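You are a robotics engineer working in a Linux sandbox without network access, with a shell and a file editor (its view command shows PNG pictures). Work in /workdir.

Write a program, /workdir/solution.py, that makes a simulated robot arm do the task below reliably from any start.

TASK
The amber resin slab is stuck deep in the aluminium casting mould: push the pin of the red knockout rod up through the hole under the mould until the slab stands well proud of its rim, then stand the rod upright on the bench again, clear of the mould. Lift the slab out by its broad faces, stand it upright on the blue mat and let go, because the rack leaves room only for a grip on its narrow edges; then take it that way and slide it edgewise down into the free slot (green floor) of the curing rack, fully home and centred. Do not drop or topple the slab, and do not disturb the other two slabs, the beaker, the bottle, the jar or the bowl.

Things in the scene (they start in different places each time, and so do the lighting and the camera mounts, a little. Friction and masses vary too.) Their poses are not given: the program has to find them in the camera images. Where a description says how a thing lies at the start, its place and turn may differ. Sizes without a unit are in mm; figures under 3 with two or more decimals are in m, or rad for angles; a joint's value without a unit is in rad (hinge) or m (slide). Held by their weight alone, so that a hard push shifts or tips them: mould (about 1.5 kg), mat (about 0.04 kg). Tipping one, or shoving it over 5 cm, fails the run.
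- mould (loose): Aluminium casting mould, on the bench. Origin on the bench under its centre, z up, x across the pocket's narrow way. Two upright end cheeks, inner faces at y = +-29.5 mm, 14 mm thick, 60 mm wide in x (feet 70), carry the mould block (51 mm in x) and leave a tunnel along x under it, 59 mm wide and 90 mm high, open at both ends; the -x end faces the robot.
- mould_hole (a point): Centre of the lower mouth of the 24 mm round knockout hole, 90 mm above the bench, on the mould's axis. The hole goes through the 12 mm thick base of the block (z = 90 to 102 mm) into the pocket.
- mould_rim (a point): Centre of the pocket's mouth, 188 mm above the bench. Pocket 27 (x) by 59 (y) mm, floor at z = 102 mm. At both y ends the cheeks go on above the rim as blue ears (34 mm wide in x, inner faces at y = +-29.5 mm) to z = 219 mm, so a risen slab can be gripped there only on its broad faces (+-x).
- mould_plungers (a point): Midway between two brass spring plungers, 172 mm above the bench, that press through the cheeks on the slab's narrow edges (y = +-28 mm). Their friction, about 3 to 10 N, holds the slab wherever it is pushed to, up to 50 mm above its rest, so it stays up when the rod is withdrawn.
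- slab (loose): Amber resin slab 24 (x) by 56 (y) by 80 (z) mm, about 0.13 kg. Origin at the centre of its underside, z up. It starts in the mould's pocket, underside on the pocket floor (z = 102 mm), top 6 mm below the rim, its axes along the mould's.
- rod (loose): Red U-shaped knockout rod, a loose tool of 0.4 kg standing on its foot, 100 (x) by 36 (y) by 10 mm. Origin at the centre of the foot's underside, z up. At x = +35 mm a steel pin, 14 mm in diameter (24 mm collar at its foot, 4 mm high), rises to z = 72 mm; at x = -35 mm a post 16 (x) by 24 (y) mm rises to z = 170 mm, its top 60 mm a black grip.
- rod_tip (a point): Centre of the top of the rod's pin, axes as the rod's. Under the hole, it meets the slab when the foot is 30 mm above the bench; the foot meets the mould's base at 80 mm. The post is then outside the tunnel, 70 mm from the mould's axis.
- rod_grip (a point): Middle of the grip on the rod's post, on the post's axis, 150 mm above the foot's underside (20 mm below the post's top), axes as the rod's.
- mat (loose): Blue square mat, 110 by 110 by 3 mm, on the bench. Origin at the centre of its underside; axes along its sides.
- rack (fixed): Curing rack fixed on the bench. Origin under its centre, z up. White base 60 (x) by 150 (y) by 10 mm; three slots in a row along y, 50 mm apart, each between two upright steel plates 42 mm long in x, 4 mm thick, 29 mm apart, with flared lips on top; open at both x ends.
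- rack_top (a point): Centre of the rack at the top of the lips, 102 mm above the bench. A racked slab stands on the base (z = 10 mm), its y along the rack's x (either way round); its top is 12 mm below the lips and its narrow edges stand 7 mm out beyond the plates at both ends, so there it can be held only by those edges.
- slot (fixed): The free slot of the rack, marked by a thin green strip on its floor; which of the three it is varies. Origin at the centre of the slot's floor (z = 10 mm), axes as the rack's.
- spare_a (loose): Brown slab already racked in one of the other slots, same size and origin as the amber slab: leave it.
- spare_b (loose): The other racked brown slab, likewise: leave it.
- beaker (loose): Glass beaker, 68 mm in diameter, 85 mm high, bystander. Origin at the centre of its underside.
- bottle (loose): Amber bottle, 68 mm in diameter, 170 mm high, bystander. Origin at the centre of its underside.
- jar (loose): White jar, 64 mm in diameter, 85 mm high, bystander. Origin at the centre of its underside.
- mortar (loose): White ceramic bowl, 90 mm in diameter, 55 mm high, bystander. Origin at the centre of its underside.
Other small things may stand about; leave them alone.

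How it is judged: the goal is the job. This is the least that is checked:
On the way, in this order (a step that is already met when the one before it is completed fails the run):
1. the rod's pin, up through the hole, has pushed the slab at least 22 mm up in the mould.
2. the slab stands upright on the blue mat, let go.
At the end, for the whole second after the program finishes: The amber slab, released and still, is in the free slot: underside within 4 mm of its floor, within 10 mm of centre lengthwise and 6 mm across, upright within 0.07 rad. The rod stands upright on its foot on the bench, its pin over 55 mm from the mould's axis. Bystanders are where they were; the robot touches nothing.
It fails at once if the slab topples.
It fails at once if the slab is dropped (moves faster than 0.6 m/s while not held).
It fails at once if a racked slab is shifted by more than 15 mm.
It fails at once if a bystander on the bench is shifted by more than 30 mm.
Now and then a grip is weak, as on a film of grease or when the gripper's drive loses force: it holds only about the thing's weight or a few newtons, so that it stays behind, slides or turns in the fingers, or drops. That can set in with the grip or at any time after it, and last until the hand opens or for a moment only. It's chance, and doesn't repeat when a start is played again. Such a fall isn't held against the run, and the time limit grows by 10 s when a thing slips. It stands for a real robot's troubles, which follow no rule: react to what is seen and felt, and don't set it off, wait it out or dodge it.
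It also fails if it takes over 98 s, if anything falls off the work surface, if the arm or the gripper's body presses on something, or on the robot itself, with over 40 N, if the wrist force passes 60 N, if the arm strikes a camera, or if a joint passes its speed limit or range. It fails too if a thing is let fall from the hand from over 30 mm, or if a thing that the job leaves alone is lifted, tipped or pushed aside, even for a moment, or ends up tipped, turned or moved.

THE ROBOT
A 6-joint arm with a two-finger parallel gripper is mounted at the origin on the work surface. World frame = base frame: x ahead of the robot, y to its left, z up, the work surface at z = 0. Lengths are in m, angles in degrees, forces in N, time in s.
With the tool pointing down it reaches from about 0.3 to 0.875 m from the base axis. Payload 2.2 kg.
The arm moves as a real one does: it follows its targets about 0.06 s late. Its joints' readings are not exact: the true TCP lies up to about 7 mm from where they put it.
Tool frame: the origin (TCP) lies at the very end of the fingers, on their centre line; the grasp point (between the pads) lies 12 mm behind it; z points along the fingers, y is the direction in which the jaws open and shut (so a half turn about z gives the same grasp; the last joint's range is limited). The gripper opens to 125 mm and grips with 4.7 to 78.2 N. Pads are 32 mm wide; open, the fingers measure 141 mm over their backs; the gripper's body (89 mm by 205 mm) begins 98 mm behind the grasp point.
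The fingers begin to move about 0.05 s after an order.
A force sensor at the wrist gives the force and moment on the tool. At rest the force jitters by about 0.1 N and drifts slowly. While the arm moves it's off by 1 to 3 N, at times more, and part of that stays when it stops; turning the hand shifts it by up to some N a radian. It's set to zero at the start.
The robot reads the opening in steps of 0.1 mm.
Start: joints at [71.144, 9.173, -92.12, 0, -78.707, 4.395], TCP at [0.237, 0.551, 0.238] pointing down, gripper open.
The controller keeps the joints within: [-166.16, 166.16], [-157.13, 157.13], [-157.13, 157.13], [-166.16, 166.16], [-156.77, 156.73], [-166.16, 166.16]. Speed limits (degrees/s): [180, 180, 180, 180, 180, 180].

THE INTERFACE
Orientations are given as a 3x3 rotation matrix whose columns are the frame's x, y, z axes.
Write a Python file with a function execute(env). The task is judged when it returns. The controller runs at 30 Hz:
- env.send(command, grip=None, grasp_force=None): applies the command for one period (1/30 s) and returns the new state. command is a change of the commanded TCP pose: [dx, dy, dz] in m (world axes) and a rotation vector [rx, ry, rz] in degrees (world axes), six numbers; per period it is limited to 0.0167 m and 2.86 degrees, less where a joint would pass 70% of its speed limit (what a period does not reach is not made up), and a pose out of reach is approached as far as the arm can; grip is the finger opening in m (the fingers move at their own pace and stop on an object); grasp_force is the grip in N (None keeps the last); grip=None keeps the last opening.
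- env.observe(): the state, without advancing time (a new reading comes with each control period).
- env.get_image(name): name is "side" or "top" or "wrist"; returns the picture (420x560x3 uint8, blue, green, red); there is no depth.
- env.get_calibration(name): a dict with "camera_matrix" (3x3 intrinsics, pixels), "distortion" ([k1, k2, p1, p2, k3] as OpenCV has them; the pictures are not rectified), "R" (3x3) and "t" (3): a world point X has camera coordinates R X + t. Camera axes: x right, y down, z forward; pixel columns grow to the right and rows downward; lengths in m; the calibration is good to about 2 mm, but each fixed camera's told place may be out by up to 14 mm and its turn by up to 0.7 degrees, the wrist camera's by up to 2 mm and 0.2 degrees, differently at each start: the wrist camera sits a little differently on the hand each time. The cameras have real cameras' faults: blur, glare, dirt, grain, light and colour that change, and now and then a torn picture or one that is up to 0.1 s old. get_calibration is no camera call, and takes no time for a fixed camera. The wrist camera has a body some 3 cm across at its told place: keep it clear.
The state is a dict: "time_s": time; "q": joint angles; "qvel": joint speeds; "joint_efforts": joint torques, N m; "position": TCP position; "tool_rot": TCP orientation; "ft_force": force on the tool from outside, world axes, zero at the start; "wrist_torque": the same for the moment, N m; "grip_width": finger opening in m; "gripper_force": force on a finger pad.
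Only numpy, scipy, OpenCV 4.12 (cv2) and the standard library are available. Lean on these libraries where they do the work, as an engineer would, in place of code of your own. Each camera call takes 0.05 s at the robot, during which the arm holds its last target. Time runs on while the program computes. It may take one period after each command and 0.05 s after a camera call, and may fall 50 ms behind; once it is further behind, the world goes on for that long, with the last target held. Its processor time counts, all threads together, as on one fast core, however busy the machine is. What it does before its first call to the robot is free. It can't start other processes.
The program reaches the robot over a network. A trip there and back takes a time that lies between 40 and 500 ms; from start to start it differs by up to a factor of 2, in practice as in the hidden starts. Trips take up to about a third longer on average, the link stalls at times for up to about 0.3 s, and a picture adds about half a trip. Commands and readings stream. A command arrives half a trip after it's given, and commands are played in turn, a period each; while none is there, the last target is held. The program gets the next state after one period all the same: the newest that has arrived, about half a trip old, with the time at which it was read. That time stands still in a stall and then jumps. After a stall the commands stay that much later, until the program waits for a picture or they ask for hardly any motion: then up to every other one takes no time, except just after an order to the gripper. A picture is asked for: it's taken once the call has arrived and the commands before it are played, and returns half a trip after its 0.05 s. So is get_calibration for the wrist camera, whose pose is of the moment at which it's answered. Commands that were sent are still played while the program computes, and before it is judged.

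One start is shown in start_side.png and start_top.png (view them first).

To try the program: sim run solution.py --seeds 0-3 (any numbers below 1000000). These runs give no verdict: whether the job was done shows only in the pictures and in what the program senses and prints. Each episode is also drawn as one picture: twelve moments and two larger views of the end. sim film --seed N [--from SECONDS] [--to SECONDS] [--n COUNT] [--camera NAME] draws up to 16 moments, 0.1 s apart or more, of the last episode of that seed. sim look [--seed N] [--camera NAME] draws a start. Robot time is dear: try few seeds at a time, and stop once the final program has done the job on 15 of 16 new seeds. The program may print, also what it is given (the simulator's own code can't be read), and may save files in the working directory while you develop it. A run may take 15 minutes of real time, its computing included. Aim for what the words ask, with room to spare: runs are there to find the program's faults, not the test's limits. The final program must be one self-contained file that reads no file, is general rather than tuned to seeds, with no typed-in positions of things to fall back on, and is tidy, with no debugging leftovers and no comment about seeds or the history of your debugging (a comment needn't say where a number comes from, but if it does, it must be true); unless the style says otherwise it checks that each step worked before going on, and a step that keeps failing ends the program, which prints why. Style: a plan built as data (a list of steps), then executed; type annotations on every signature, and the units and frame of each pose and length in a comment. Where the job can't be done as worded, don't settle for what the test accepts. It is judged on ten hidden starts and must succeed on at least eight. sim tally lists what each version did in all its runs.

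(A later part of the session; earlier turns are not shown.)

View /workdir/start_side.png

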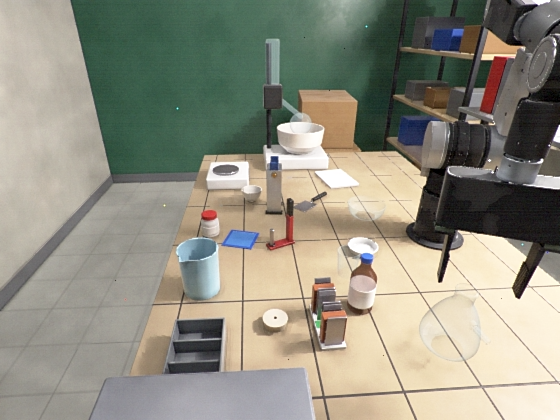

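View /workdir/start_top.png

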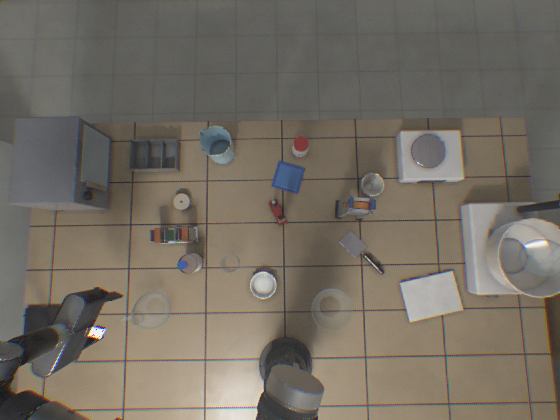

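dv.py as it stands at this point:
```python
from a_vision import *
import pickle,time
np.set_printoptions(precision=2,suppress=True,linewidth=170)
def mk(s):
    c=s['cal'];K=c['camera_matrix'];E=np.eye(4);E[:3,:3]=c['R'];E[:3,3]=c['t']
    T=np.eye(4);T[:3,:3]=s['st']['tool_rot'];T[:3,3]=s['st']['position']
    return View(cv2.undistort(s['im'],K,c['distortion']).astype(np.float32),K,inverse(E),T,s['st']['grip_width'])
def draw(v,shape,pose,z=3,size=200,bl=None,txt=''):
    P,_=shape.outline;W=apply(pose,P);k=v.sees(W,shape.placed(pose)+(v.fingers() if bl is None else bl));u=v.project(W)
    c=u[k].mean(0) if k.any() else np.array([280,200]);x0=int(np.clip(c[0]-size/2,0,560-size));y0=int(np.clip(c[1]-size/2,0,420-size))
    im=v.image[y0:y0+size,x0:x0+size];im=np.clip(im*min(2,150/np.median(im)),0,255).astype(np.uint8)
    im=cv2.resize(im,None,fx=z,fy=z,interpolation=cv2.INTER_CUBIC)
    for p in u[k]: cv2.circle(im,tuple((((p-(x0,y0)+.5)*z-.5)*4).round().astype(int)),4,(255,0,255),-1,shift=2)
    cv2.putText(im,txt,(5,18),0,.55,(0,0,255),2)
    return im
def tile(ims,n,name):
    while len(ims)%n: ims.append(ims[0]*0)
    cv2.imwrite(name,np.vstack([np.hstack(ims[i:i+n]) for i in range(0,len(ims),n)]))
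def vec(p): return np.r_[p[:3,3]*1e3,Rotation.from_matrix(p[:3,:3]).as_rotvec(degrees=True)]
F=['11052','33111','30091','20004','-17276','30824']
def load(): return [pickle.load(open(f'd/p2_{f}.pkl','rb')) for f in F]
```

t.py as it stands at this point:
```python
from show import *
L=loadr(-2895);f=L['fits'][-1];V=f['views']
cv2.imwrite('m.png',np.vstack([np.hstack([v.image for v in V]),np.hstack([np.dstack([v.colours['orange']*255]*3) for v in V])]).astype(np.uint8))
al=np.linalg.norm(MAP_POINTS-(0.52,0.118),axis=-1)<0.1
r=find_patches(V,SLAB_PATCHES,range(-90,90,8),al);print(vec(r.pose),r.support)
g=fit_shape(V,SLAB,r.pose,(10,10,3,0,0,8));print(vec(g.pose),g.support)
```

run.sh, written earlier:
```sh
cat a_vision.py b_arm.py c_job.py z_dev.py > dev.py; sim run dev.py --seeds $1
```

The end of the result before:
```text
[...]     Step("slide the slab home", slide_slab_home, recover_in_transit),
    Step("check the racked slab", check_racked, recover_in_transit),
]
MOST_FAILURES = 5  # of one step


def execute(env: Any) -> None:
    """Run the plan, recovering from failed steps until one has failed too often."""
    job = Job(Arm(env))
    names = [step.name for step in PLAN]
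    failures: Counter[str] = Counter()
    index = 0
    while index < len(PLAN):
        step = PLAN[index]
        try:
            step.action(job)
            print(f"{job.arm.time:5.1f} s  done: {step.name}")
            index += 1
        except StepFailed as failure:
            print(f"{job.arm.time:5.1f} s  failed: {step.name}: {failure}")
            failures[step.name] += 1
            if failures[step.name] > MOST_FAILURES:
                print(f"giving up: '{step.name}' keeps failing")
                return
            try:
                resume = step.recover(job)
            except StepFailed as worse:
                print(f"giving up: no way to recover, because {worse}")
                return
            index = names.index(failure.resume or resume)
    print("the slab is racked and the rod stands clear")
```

```bash
cd /workdir; cat > t.py <<'E'
from dv import *
sh,o=load()[1]; v=mk(sh[-1]); t=mk(sh[0])
im=cv2.resize(v.image[200:330,150:280].astype(np.uint8),None,fx=6,fy=6,interpolation=cv2.INTER_CUBIC)
tp=cv2.resize(t.image[100:200,170:270].astype(np.uint8),None,fx=7.8,fy=7.8,interpolation=cv2.INTER_CUBIC)
a=np.linspace(0,6.28,40)
for z,c in ((0,(0,0,255)),(.10,(0,255,0)),(.13,(255,0,0)),(.16,(255,0,255))):
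    P=np.c_[.795+.05*np.cos(a),.275+.05*np.sin(a),a*0+z]
    for u in v.project(P): cv2.circle(im,tuple(((u-(150,200))*6).astype(int)),2,c,-1)
    for u in t.project(P): cv2.circle(tp,tuple(((u-(170,100))*7.8).astype(int)),2,c,-1)
cv2.imwrite('m.png',np.hstack([im,tp]))
E
python3 t.py
```

View /workdir/m.png

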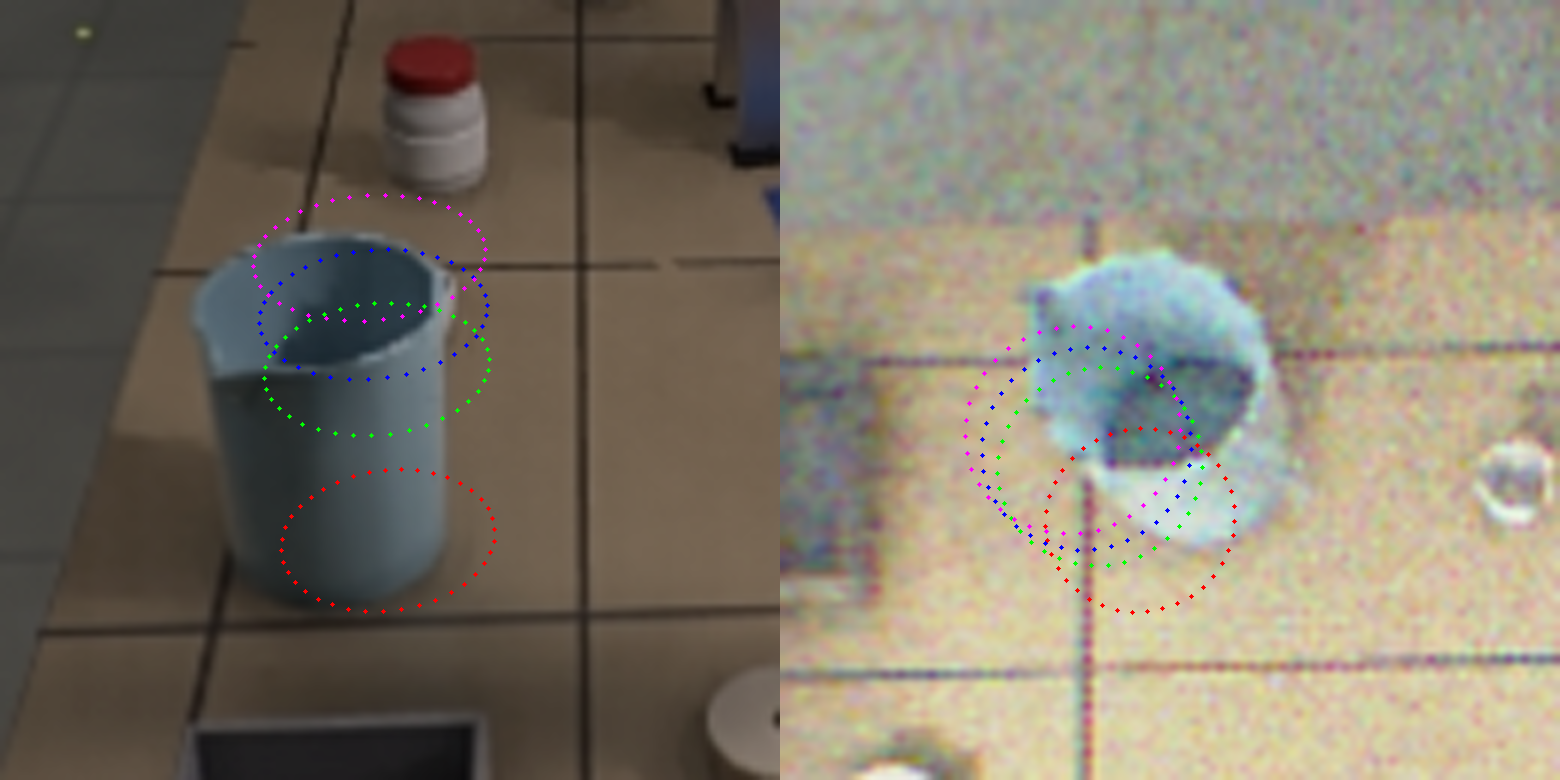

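```bash
cd /workdir && cat a_vision.py
```

```bash
cd /workdir && cat b_arm.py; cat z_dev.py; cat run.sh
```

```bash
cd /workdir && sed -n 1,340p c_job.py
```

```bash
cd /workdir && sed -n 341,700p c_job.py; sim tally
```

```text
"""Knock a resin slab out of its mould, turn the grip on the mat, and rack the slab.

Conventions: lengths are in m and angles in degrees unless a comment says mm or px. A pose is a
4x4 matrix; it is in the world (robot base) frame unless a comment names another. Things are
measured with the wrist camera from the pose and turn in which the hand will then work on them,
so that the error of the arm's joint readings is nearly the same in measuring and in working.
"""
from __future__ import annotations

import itertools
from collections import Counter
from contextlib import suppress
from dataclasses import dataclass, field, replace
from functools import cached_property
from typing import Any, Callable, Iterable, Sequence

import cv2
import numpy as np
from scipy.ndimage import gaussian_filter1d, uniform_filter1d
from scipy.spatial.transform import Rotation

Array = np.ndarray
MM = 1e-3
cv2.setNumThreads(1)


class StepFailed(Exception):
    """A step did not work. `resume` names the step to go on from, if not the usual one."""

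    def __init__(self, why: str, resume: str | None = None) -> None:
        super().__init__(why)
        self.resume = resume


# ------------------------------------------------------------------------------------ geometry

def shift(x: float = 0.0, y: float = 0.0, z: float = 0.0) -> Array:
    """Pure translation, m."""
    pose = np.eye(4)
    pose[:3, 3] = x, y, z
    return pose


def turn(x: float = 0.0, y: float = 0.0, z: float = 0.0) -> Array:
    """Pure rotation by a rotation vector, degrees."""
    pose = np.eye(4)
    pose[:3, :3] = Rotation.from_rotvec([x, y, z], degrees=True).as_matrix()
    return pose


def inverse(pose: Array) -> Array:
    return np.linalg.inv(pose)


def apply(pose: Array, points: Array) -> Array:
    """Carry points (..., 3) from a pose's own frame into its parent frame."""
    return points @ pose[:3, :3].T + pose[:3, 3]


def yaw_of(pose: Array) -> float:
    """Heading of a pose's x axis about z, degrees."""
    return float(np.degrees(np.arctan2(pose[1, 0], pose[0, 0])))


def tilt_of(pose: Array) -> float:
    """Angle between a pose's z axis and its parent's, degrees."""
    return float(np.degrees(np.arccos(np.clip(pose[2, 2], -1.0, 1.0))))


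def at_height(pose: Array, z: float) -> Array:
    """The same pose moved vertically to height z, m."""
    return shift(z=z - pose[2, 3]) @ pose


def upright(pose: Array) -> Array:
    """The pose with the same origin and heading and z straight up."""
    return shift(*pose[:3, 3]) @ turn(z=yaw_of(pose))


def wrap(angle: float) -> float:
    return (angle + 180.0) % 360.0 - 180.0


def pointing_down(x: float, y: float, z: float, yaw: float) -> Array:
    """Tool pose with the TCP at x, y, z (m), fingers down, tool x (the camera's side) at yaw."""
    return shift(x, y, z) @ turn(z=yaw) @ turn(x=180.0)


# -------------------------------------------------------------------------------------- shapes

@dataclass(frozen=True)
class Shape:
    """What the camera can see of a thing, in the thing's own frame, m."""
    solids: tuple[tuple[Array, Array], ...] = ()  # (centre pose, half sizes) of boxes that hide
    edges: tuple[Array, ...] = ()                 # (2, 3) line segments that show in pictures

    def __add__(self, other: Shape) -> Shape:
        return Shape(self.solids + other.solids, self.edges + other.edges)

    def placed(self, pose: Array) -> Shape:
        return Shape(tuple((pose @ centre, half) for centre, half in self.solids),
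                     tuple(apply(pose, edge) for edge in self.edges))

    def blocking(self, pose: Array) -> Shape:
        """Only the solids, put at a pose: the thing as something that hides others."""
        return Shape(self.solids).placed(pose)

    @cached_property
    def outline(self) -> tuple[Array, Array]:
        """Points about 2.5 mm apart on the edges, and the edges' directions there."""
        points, directions = [], []
        for start, end in self.edges:
            length = np.linalg.norm(end - start)
            count = max(1, int(length / (2.5 * MM)))
            points.append(start + np.outer((np.arange(count) + 0.5) / count, end - start))
            directions.append(np.tile((end - start) / length, (count, 1)))
        return np.vstack(points), np.vstack(directions)

    def paired(self) -> Shape:
        """This shape and its copy half a turn about z."""
        return self + self.placed(turn(z=180.0))


Span = tuple[float, float]


def box(x: Span, y: Span, z: Span, outlined: bool = True, inset: float = 0.8) -> Shape:
    """Box from its extents in mm. Rounded edges show `inset` mm inside the sharp ones."""
    spans = np.array([x, y, z]) * MM
    corners = np.array(list(itertools.product(*(spans + np.array([inset, -inset]) * MM))))
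    edges = tuple(corners[[a, a | bit]] for a in range(8) for bit in (1, 2, 4) if not a & bit)
    half = np.ptp(spans, axis=1) / 2 - (inset + 0.2) * MM
    return Shape(((shift(*spans.mean(1)), half),), edges if outlined else ())


def line(*points: tuple[float, float, float]) -> Shape:
    """Polyline through points in mm."""
    return Shape(edges=tuple(np.array(pair) * MM for pair in zip(points, points[1:])))


def ring(x: float, z: float, radius: float) -> Shape:
    """Level circle about (x, 0, z), mm."""
    return line(*[(x + radius * np.cos(a), radius * np.sin(a), z)
                  for a in np.linspace(0.0, 2 * np.pi, 17)])


SLAB = box((-12, 12), (-28, 28), (0, 80), inset=0.9)
MOULD = (box((13.5, 25.5), (-29.5, 29.5), (90, 188))              # pocket wall
         + box((-30, 30), (29.5, 43.5), (0, 188))                 # cheek
         + box((-17, 17), (29.5, 43.5), (188, 219))               # ear
         + box((-35, 35), (29.5, 51.5), (0, 6), outlined=False)   # foot
         + box((-8, 8), (43.5, 57), (164, 180), outlined=False)   # plunger
         ).paired() + box((-13.5, 13.5), (-29.5, 29.5), (90, 182), outlined=False)
ROD = (box((-50, 50), (-18, 18), (0, 10)) + box((-43, -27), (-12, 12), (10, 170))
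       + box((29, 41), (-6, 6), (10, 71), outlined=False) + ring(35, 72, 7) + ring(35, 14, 12))
SLOT_WALLS = (box((-21, 21), (14.5, 18.5), (10, 90), inset=0)
              + box((-21, 21), (0, 3), (0, 13.5), inset=0)
              .placed(shift(0, 14.5 * MM, 90 * MM) @ turn(x=-25))
              ).paired()
SLOT_PLACES = (-50 * MM, 0.0, 50 * MM)  # y of the slots in the rack's frame
RACK_FLOOR = 10 * MM                    # z of the slots' floor in the rack's frame


def rack_shape(free_y: float) -> Shape:
    """The rack with a slab in every slot but the one at free_y (rack frame, m)."""
    shape = box((-30, 30), (-75, 75), (0, 10), inset=0)
    for y in SLOT_PLACES:
        shape += SLOT_WALLS.placed(shift(y=y))
        if y != free_y:
            shape += SLAB.placed(shift(0, y, RACK_FLOOR) @ turn(z=90))
    return shape


def finger_shape(width: float) -> Shape:
    """The fingers and their slides at an opening (m), tool frame."""
    gap = width / 2 / MM
    return (box((-18, 18), (gap - 1, gap + 12), (-110, 2), outlined=False)
            + box((-20, 20), (gap, gap + 42), (-112, -104), outlined=False)).paired()


def pad_outline(width: float) -> Shape:
    """The pad edges that stand against the bench in the wrist picture, tool frame."""
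    gap = width / 2 / MM
    return sum((line((13, y, -3), (-15, y, -3), (-15, y, -55)) for y in (-gap, gap)), Shape())


# -------------------------------------------------------------------------------------- vision

HAND_ROW = 318  # px; below this row the wrist picture shows only the gripper's body


@dataclass
class View:
    """A rectified picture and where it was taken from."""
    image: Array    # BGR, float
    matrix: Array   # 3x3 intrinsics, px
    camera: Array   # camera pose
    tool: Array     # tool pose
    width: float    # finger opening, m

    @cached_property
    def brightness(self) -> float:
        return float(np.median(self.image[:HAND_ROW:4, ::4]))

    def project(self, points: Array) -> Array:
        """Pixels (..., 2) of world points (..., 3)."""
        rays = apply(inverse(self.camera), points) @ self.matrix.T
        return rays[..., :2] / rays[..., 2:]

    def sees(self, points: Array, blockers: Shape) -> Array:
        """Which world points (n, 3) are in the picture and not behind a blocker (world frame)."""
        column, row = self.project(points).T
        seen = (column > 6) & (column < self.image.shape[1] - 6) & (row > 6) & (row < HAND_ROW)
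        for centre, half in blockers.solids:
            eye = (self.camera[:3, 3] - centre[:3, 3]) @ centre[:3, :3]
            rays = centre[:3, :3].T @ (points - self.camera[:3, 3]).T + 1e-12
            near, far = (-half - eye)[:, None] / rays, (half - eye)[:, None] / rays
            enter, leave = np.minimum(near, far).max(0), np.maximum(near, far).min(0)
            seen &= (enter > leave) | (enter > 1.0)
        return seen

    @cached_property
    def colours(self) -> dict[str, Array]:
        """How much (0 to 1) each pixel is of each named colour; "open" is where the hand is not."""
        def ramp(value: Array, low: float, high: float) -> Array:
            return np.clip((value - low) / (high - low), 0.0, 1.0)

        b, g, r = cv2.split(cv2.GaussianBlur(self.image, (0, 0), 0.8))
        clear = np.ones_like(b)
        clear[HAND_ROW:] = 0.0
        for centre, half in self.fingers().solids:
            corners = apply(centre, half * np.array(list(itertools.product((-1, 1), repeat=3))))
            cv2.fillConvexPoly(clear, cv2.convexHull(self.project(corners).astype(np.int32)), 0.0)
        warmth = (r - b) / (r + b + 20)
        not_red = ramp((g - b) / (np.abs(r - b) + 10), 0.1, 0.22)
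        maps = {"blue": ramp(-warmth, 0.02, 0.18),
                "red": ramp((r - g - 1.5 * np.abs(g - b)) / (r + g + 20), 0.04, 0.18),
                "brown": np.minimum(not_red, ramp((r - g) / (r + g + 20), 0.08, 0.15)),
                "amber": np.minimum(not_red, ramp(warmth - np.median(warmth[:HAND_ROW:4, ::4]), 0.08, 0.2)),
                "green": ramp((g - np.maximum(r, b)) / (g + r + 20), 0.02, 0.1),
                "dark": ramp(-np.maximum(r, g) / self.brightness, -0.9, -0.55),
                "open": 1.0}
        return {name: clear * share for name, share in maps.items()}

    def fingers(self) -> Shape:
        return finger_shape(self.width).placed(self.tool)


@dataclass(frozen=True)
class Fit:
    pose: Array
    support: float        # share of the outline that lies on edges in the pictures
    quality: float = 0.0  # how strong and close those edges are, for choosing between fits


def best_fit(fits: Iterable[Fit]) -> Fit:
    return max(fits, key=lambda fit: fit.quality)


EDGE_STEP = 0.5     # px between samples across an edge
EDGE_LEVEL = 0.035  # relative change of brightness per px that counts as half an edge


def nudge(delta: Array) -> Array:
    """Pose of a small motion (x, y, z in m, then a rotation vector in degrees)."""
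    return shift(*delta[:3]) @ turn(*delta[3:])


def edge_profiles(view: View, shape: Shape, pose: Array, blockers: Shape,
                  reach: float) -> tuple[Array, Array]:
    """Edge strength across the visible outline out to +-reach px, and the px by which each
    outline point moves across its edge per unit of `nudge` in the shape's frame."""
    local, directions = shape.outline
    world = apply(pose, local)
    pixels = view.project(world)
    along = view.project(apply(pose, local + directions * MM)) - pixels
    scale = np.linalg.norm(along, axis=1)
    # Foreshortened edges are thinned out so that every pixel of outline counts about alike.
    keep = (np.arange(len(local)) * 0.618) % 1.0 < scale
    keep[keep] = view.sees(world[keep], shape.blocking(pose) + blockers)
    local, pixels, along = local[keep], pixels[keep], along[keep] / scale[keep, None]
    offsets = np.arange(-reach, reach + EDGE_STEP / 2, EDGE_STEP)
    if not keep.any():
        return np.zeros((0, len(offsets))), np.zeros((0, 6))
    across = along[:, ::-1] * (1, -1)
    steps = np.array([1e-4] * 3 + [0.05] * 3)
    rates = np.stack([((view.project(apply(pose @ nudge(delta), local)) - pixels) * across).sum(1)
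                      for delta in np.diag(steps)], axis=1) / steps
    grid = (pixels[:, None] + offsets[:, None] * across[:, None]).astype(np.float32)
    colours = sum(cv2.remap(view.image, grid + np.float32(slide * along[:, None]), None,
                            cv2.INTER_LINEAR, borderMode=cv2.BORDER_REPLICATE)
                  for slide in (-1.2, 0.0, 1.2)) / 3
    slope = np.gradient(cv2.GaussianBlur(colours, (7, 1), 0.5 / EDGE_STEP), EDGE_STEP, axis=1)
    level = colours.mean((1, 2)) + 0.5 * view.brightness
    return np.sqrt((slope ** 2).mean(2)) / level[:, None], rates


def fit_shape(views: Sequence[View], shape: Shape, guess: Array, spread: Sequence[float],
              blockers: Shape = Shape(), fingers_hide: bool = True) -> Fit:
    """Lay a shape's outline on the edges in the pictures, starting from a guessed pose.

    spread: how far the guess may be out along (mm) and about (degrees) the shape's own axes.
    blockers: other things that can hide the shape, world frame.
    """
    limits = np.array(spread, float) * ([MM] * 3 + [1.0] * 3)

    def profiles(pose: Array, reach: float) -> tuple[Array, Array]:
        parts = [edge_profiles(view, shape, pose,
                               blockers + view.fingers() if fingers_hide else blockers, reach)
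                 for view in views]
        return np.vstack([p[0] for p in parts]), np.vstack([p[1] for p in parts])

    # Grid search, the outline taken to move linearly with the pose.
    reach = 30.0
    strength, rates = profiles(guess, reach)
    if len(rates) < 20:
        return Fit(guess, 0.0)
    travel = np.sqrt((rates ** 2).mean(0)) * limits  # px
    pitch = 1.0
    while np.prod(2 * np.floor(travel / pitch) + 1) > 5000:
        pitch *= 1.1
    counts = np.floor(travel / pitch).astype(int)
    trials = np.array(list(itertools.product(
        *[np.linspace(-limit, limit, 2 * n + 1) if n else [0.0] for limit, n in zip(limits, counts)])))
    merit = gaussian_filter1d(strength / (strength + EDGE_LEVEL), 0.5 * pitch / EDGE_STEP, axis=1)
    some = np.arange(0, len(rates), 1 + len(rates) // 400)
    cells = np.rint((trials @ rates[some].T + reach) / EDGE_STEP).astype(int)
    total = trials[merit[some, cells.clip(0, merit.shape[1] - 1)].mean(1).argmax()]

    # Robust Gauss-Newton on the nearest edges, within a shrinking window.
    free = limits > 0
    for window in (2.5, 1.5, 1.0, 1.0):  # px
        reach = 6.0
        strength, rates = profiles(guess @ nudge(total), reach)
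        if len(rates) < 20:
            return Fit(guess, 0.0)
        offsets = np.arange(1, strength.shape[1] - 1) * EDGE_STEP - reach
        left, middle, right = strength[:, :-2], strength[:, 1:-1], strength[:, 2:]
        peaks = middle * ((middle > left) & (middle >= right))
        best = (peaks * np.exp(-0.5 * (offsets / window) ** 2)).argmax(1)
        pick = np.arange(len(best)), best
        bend = np.minimum(left[pick] + right[pick] - 2 * middle[pick], -1e-9)
        misfit = offsets[best] + EDGE_STEP * np.clip((left[pick] - right[pick]) / (2 * bend), -1, 1)
        trust = peaks[pick] ** 2 / (peaks[pick] ** 2 + EDGE_LEVEL ** 2)
        jacobian, prior = rates[:, free], 4.0 / limits[free] ** 2
        step = np.zeros(free.sum())
        for _ in range(4):
            weight = trust / (1 + ((misfit - jacobian @ step) / (0.6 * window)) ** 2) ** 2
            step = np.linalg.solve((jacobian.T * weight) @ jacobian + np.diag(prior),
                                   jacobian.T @ (weight * misfit) - prior * total[free])
        total[free] += step
    residual, found = misfit - jacobian @ step, peaks[pick]
    return Fit(guess @ nudge(total), float(np.mean((np.abs(residual) < 1.2) & (found > 0.5 * EDGE_LEVEL))),
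               float(np.mean(found / (found + 2 * EDGE_LEVEL) * np.exp(-0.5 * residual ** 2))))


# A map of the bench within the arm's reach: world x along its columns, y along its rows.
MAP_CELL = 3 * MM
MAP_ORIGIN = (0.25, -0.50)  # world x, y of the first cell, m
MAP_SIZE = (200, 350)       # cells
MAP_POINTS = np.dstack(np.meshgrid(*map(np.arange, MAP_SIZE))) * MAP_CELL + MAP_ORIGIN  # world x, y, m
KERNEL_X, KERNEL_Y = np.meshgrid(*[np.arange(-28, 29) * MAP_CELL / MM] * 2)  # mm from the centre


@dataclass(frozen=True)
class Patch:
    """Level rectangles (x, y, length, width; mm, the thing's frame) of a colour at height z (mm)."""
    colour: str
    z: float
    rectangles: tuple[tuple[float, float, float, float], ...]
    weight: float = 1.0

    def kernel(self, yaw: float) -> Array:
        """Filter that answers 1 where the rectangles have the colour and their border has not."""
        cos, sin = np.cos(np.radians(yaw)), np.sin(np.radians(yaw))
        u, v = cos * KERNEL_X + sin * KERNEL_Y, cos * KERNEL_Y - sin * KERNEL_X
        distance = np.min([np.maximum(abs(u - x) - length / 2, abs(v - y) - width / 2)
                           for x, y, length, width in self.rectangles], axis=0)
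        inside, border = distance < 0, (distance > 2) & (distance < 12)
        return np.float32(inside / inside.sum() - border / border.sum())


def to_map(view: View, picture: Array, z: float) -> Array:
    """A picture cast onto the map at height z, m."""
    plane = np.array([[MAP_CELL, 0, MAP_ORIGIN[0]], [0, MAP_CELL, MAP_ORIGIN[1]], [0, 0, z], [0, 0, 1]])
    return cv2.warpPerspective(picture, view.matrix @ inverse(view.camera)[:3] @ plane, MAP_SIZE,
                               flags=cv2.INTER_LINEAR | cv2.WARP_INVERSE_MAP)


def map_pose(column: int, row: int, yaw: float = 0.0) -> Array:
    return shift(*MAP_POINTS[row, column]) @ turn(z=yaw)


def map_distance(pose: Array) -> Array:
    """Level distance of every map cell from a pose, m."""
    return np.linalg.norm(MAP_POINTS - pose[:2, 3], axis=-1)


def find_patches(views: Sequence[View], patches: Sequence[Patch], yaws: Sequence[float],
                 allowed: Array | float = 1.0) -> Fit:
    """Best place and turn on the bench for a thing known by its coloured patches, among the map
    cells where `allowed` is 1."""
    planes = [sum(to_map(view, view.colours[patch.colour], patch.z * MM) for view in views)
              / np.maximum(sum(to_map(view, view.colours["open"], patch.z * MM) for view in views), 1)
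              for patch in patches]
    total = sum(patch.weight for patch in patches)
    fits = []
    for yaw in yaws:
        scores = sum(cv2.filter2D(plane, -1, patch.kernel(yaw)) * patch.weight
                     for patch, plane in zip(patches, planes))
        _, score, _, cell = cv2.minMaxLoc(scores * allowed)
        fits.append(Fit(map_pose(*cell, yaw), score / total, score / total))
    return best_fit(fits)


def find_rims(views: Sequence[View], radius: float, z: float) -> list[Array]:
    """Poses on the bench of whatever shows a round rim of about this radius and height (mm)."""
    # Edge directions are kept as doubled angles, so that bright and dark rims count alike.
    directions = np.zeros((2, *MAP_SIZE[::-1]), np.float32)
    seen = np.zeros(MAP_SIZE[::-1], np.float32)
    for view in views:
        plane = to_map(view, cv2.GaussianBlur(np.log(view.image[..., 0] + 20), (0, 0), 0.7), z * MM)
        dy, dx = np.gradient(plane)
        clear = cv2.erode(to_map(view, view.colours["open"], z * MM), None)
        directions += np.array([dx ** 2 - dy ** 2, 2 * dx * dy]) * clear / (dx ** 2 + dy ** 2 + 0.012 ** 2)
        seen += clear
    directions /= np.maximum(seen, 1)
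    band = np.exp(-0.5 * ((np.hypot(KERNEL_X, KERNEL_Y) - radius) / 2.0) ** 2)
    angle = np.arctan2(KERNEL_Y, KERNEL_X)
    arcs = [band * (np.cos(angle - k * np.pi / 3) > 0.5) for k in range(6)]
    arc_scores = [sum(cv2.filter2D(part, -1, np.float32(arc * wave(2 * angle) / arc.sum()))
                      for part, wave in zip(directions, (np.cos, np.sin))) for arc in arcs]
    scores = (np.mean(arc_scores, 0) + np.min(arc_scores, 0)) / 2
    peaks = (scores == cv2.dilate(scores, np.ones((15, 15)))) & (scores > 0.33)
    return [map_pose(column, row) for row, column in np.argwhere(peaks)]


MAT_PATCHES = (Patch("blue", 3, ((0, 0, 110, 110),)),)
MOULD_PATCHES = (Patch("blue", 212, ((0, 36.5, 34, 14), (0, -36.5, 34, 14))),
                 Patch("amber", 182, ((0, 0, 24, 50),), 0.6))
ROD_PATCHES = (Patch("red", 10, ((0, 0, 100, 36),)), Patch("dark", 165, ((-35, 0, 16, 24),), 0.4))
SLAB_PATCHES = (Patch("amber", 78, ((0, 0, 24, 56),)),)
BOTTLE_PATCHES = (Patch("blue", 166, ((0, 0, 26, 26),)),)


def rack_patches(free_y: float) -> tuple[Patch, ...]:
    """The two brown slabs and the green floor, if the free slot is at free_y (rack frame, m)."""
    return (Patch("brown", 88, tuple((0, y / MM, 56, 24) for y in SLOT_PLACES if y != free_y)),
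            Patch("green", 10, ((0, free_y / MM, 50, 22),), 0.6))
```

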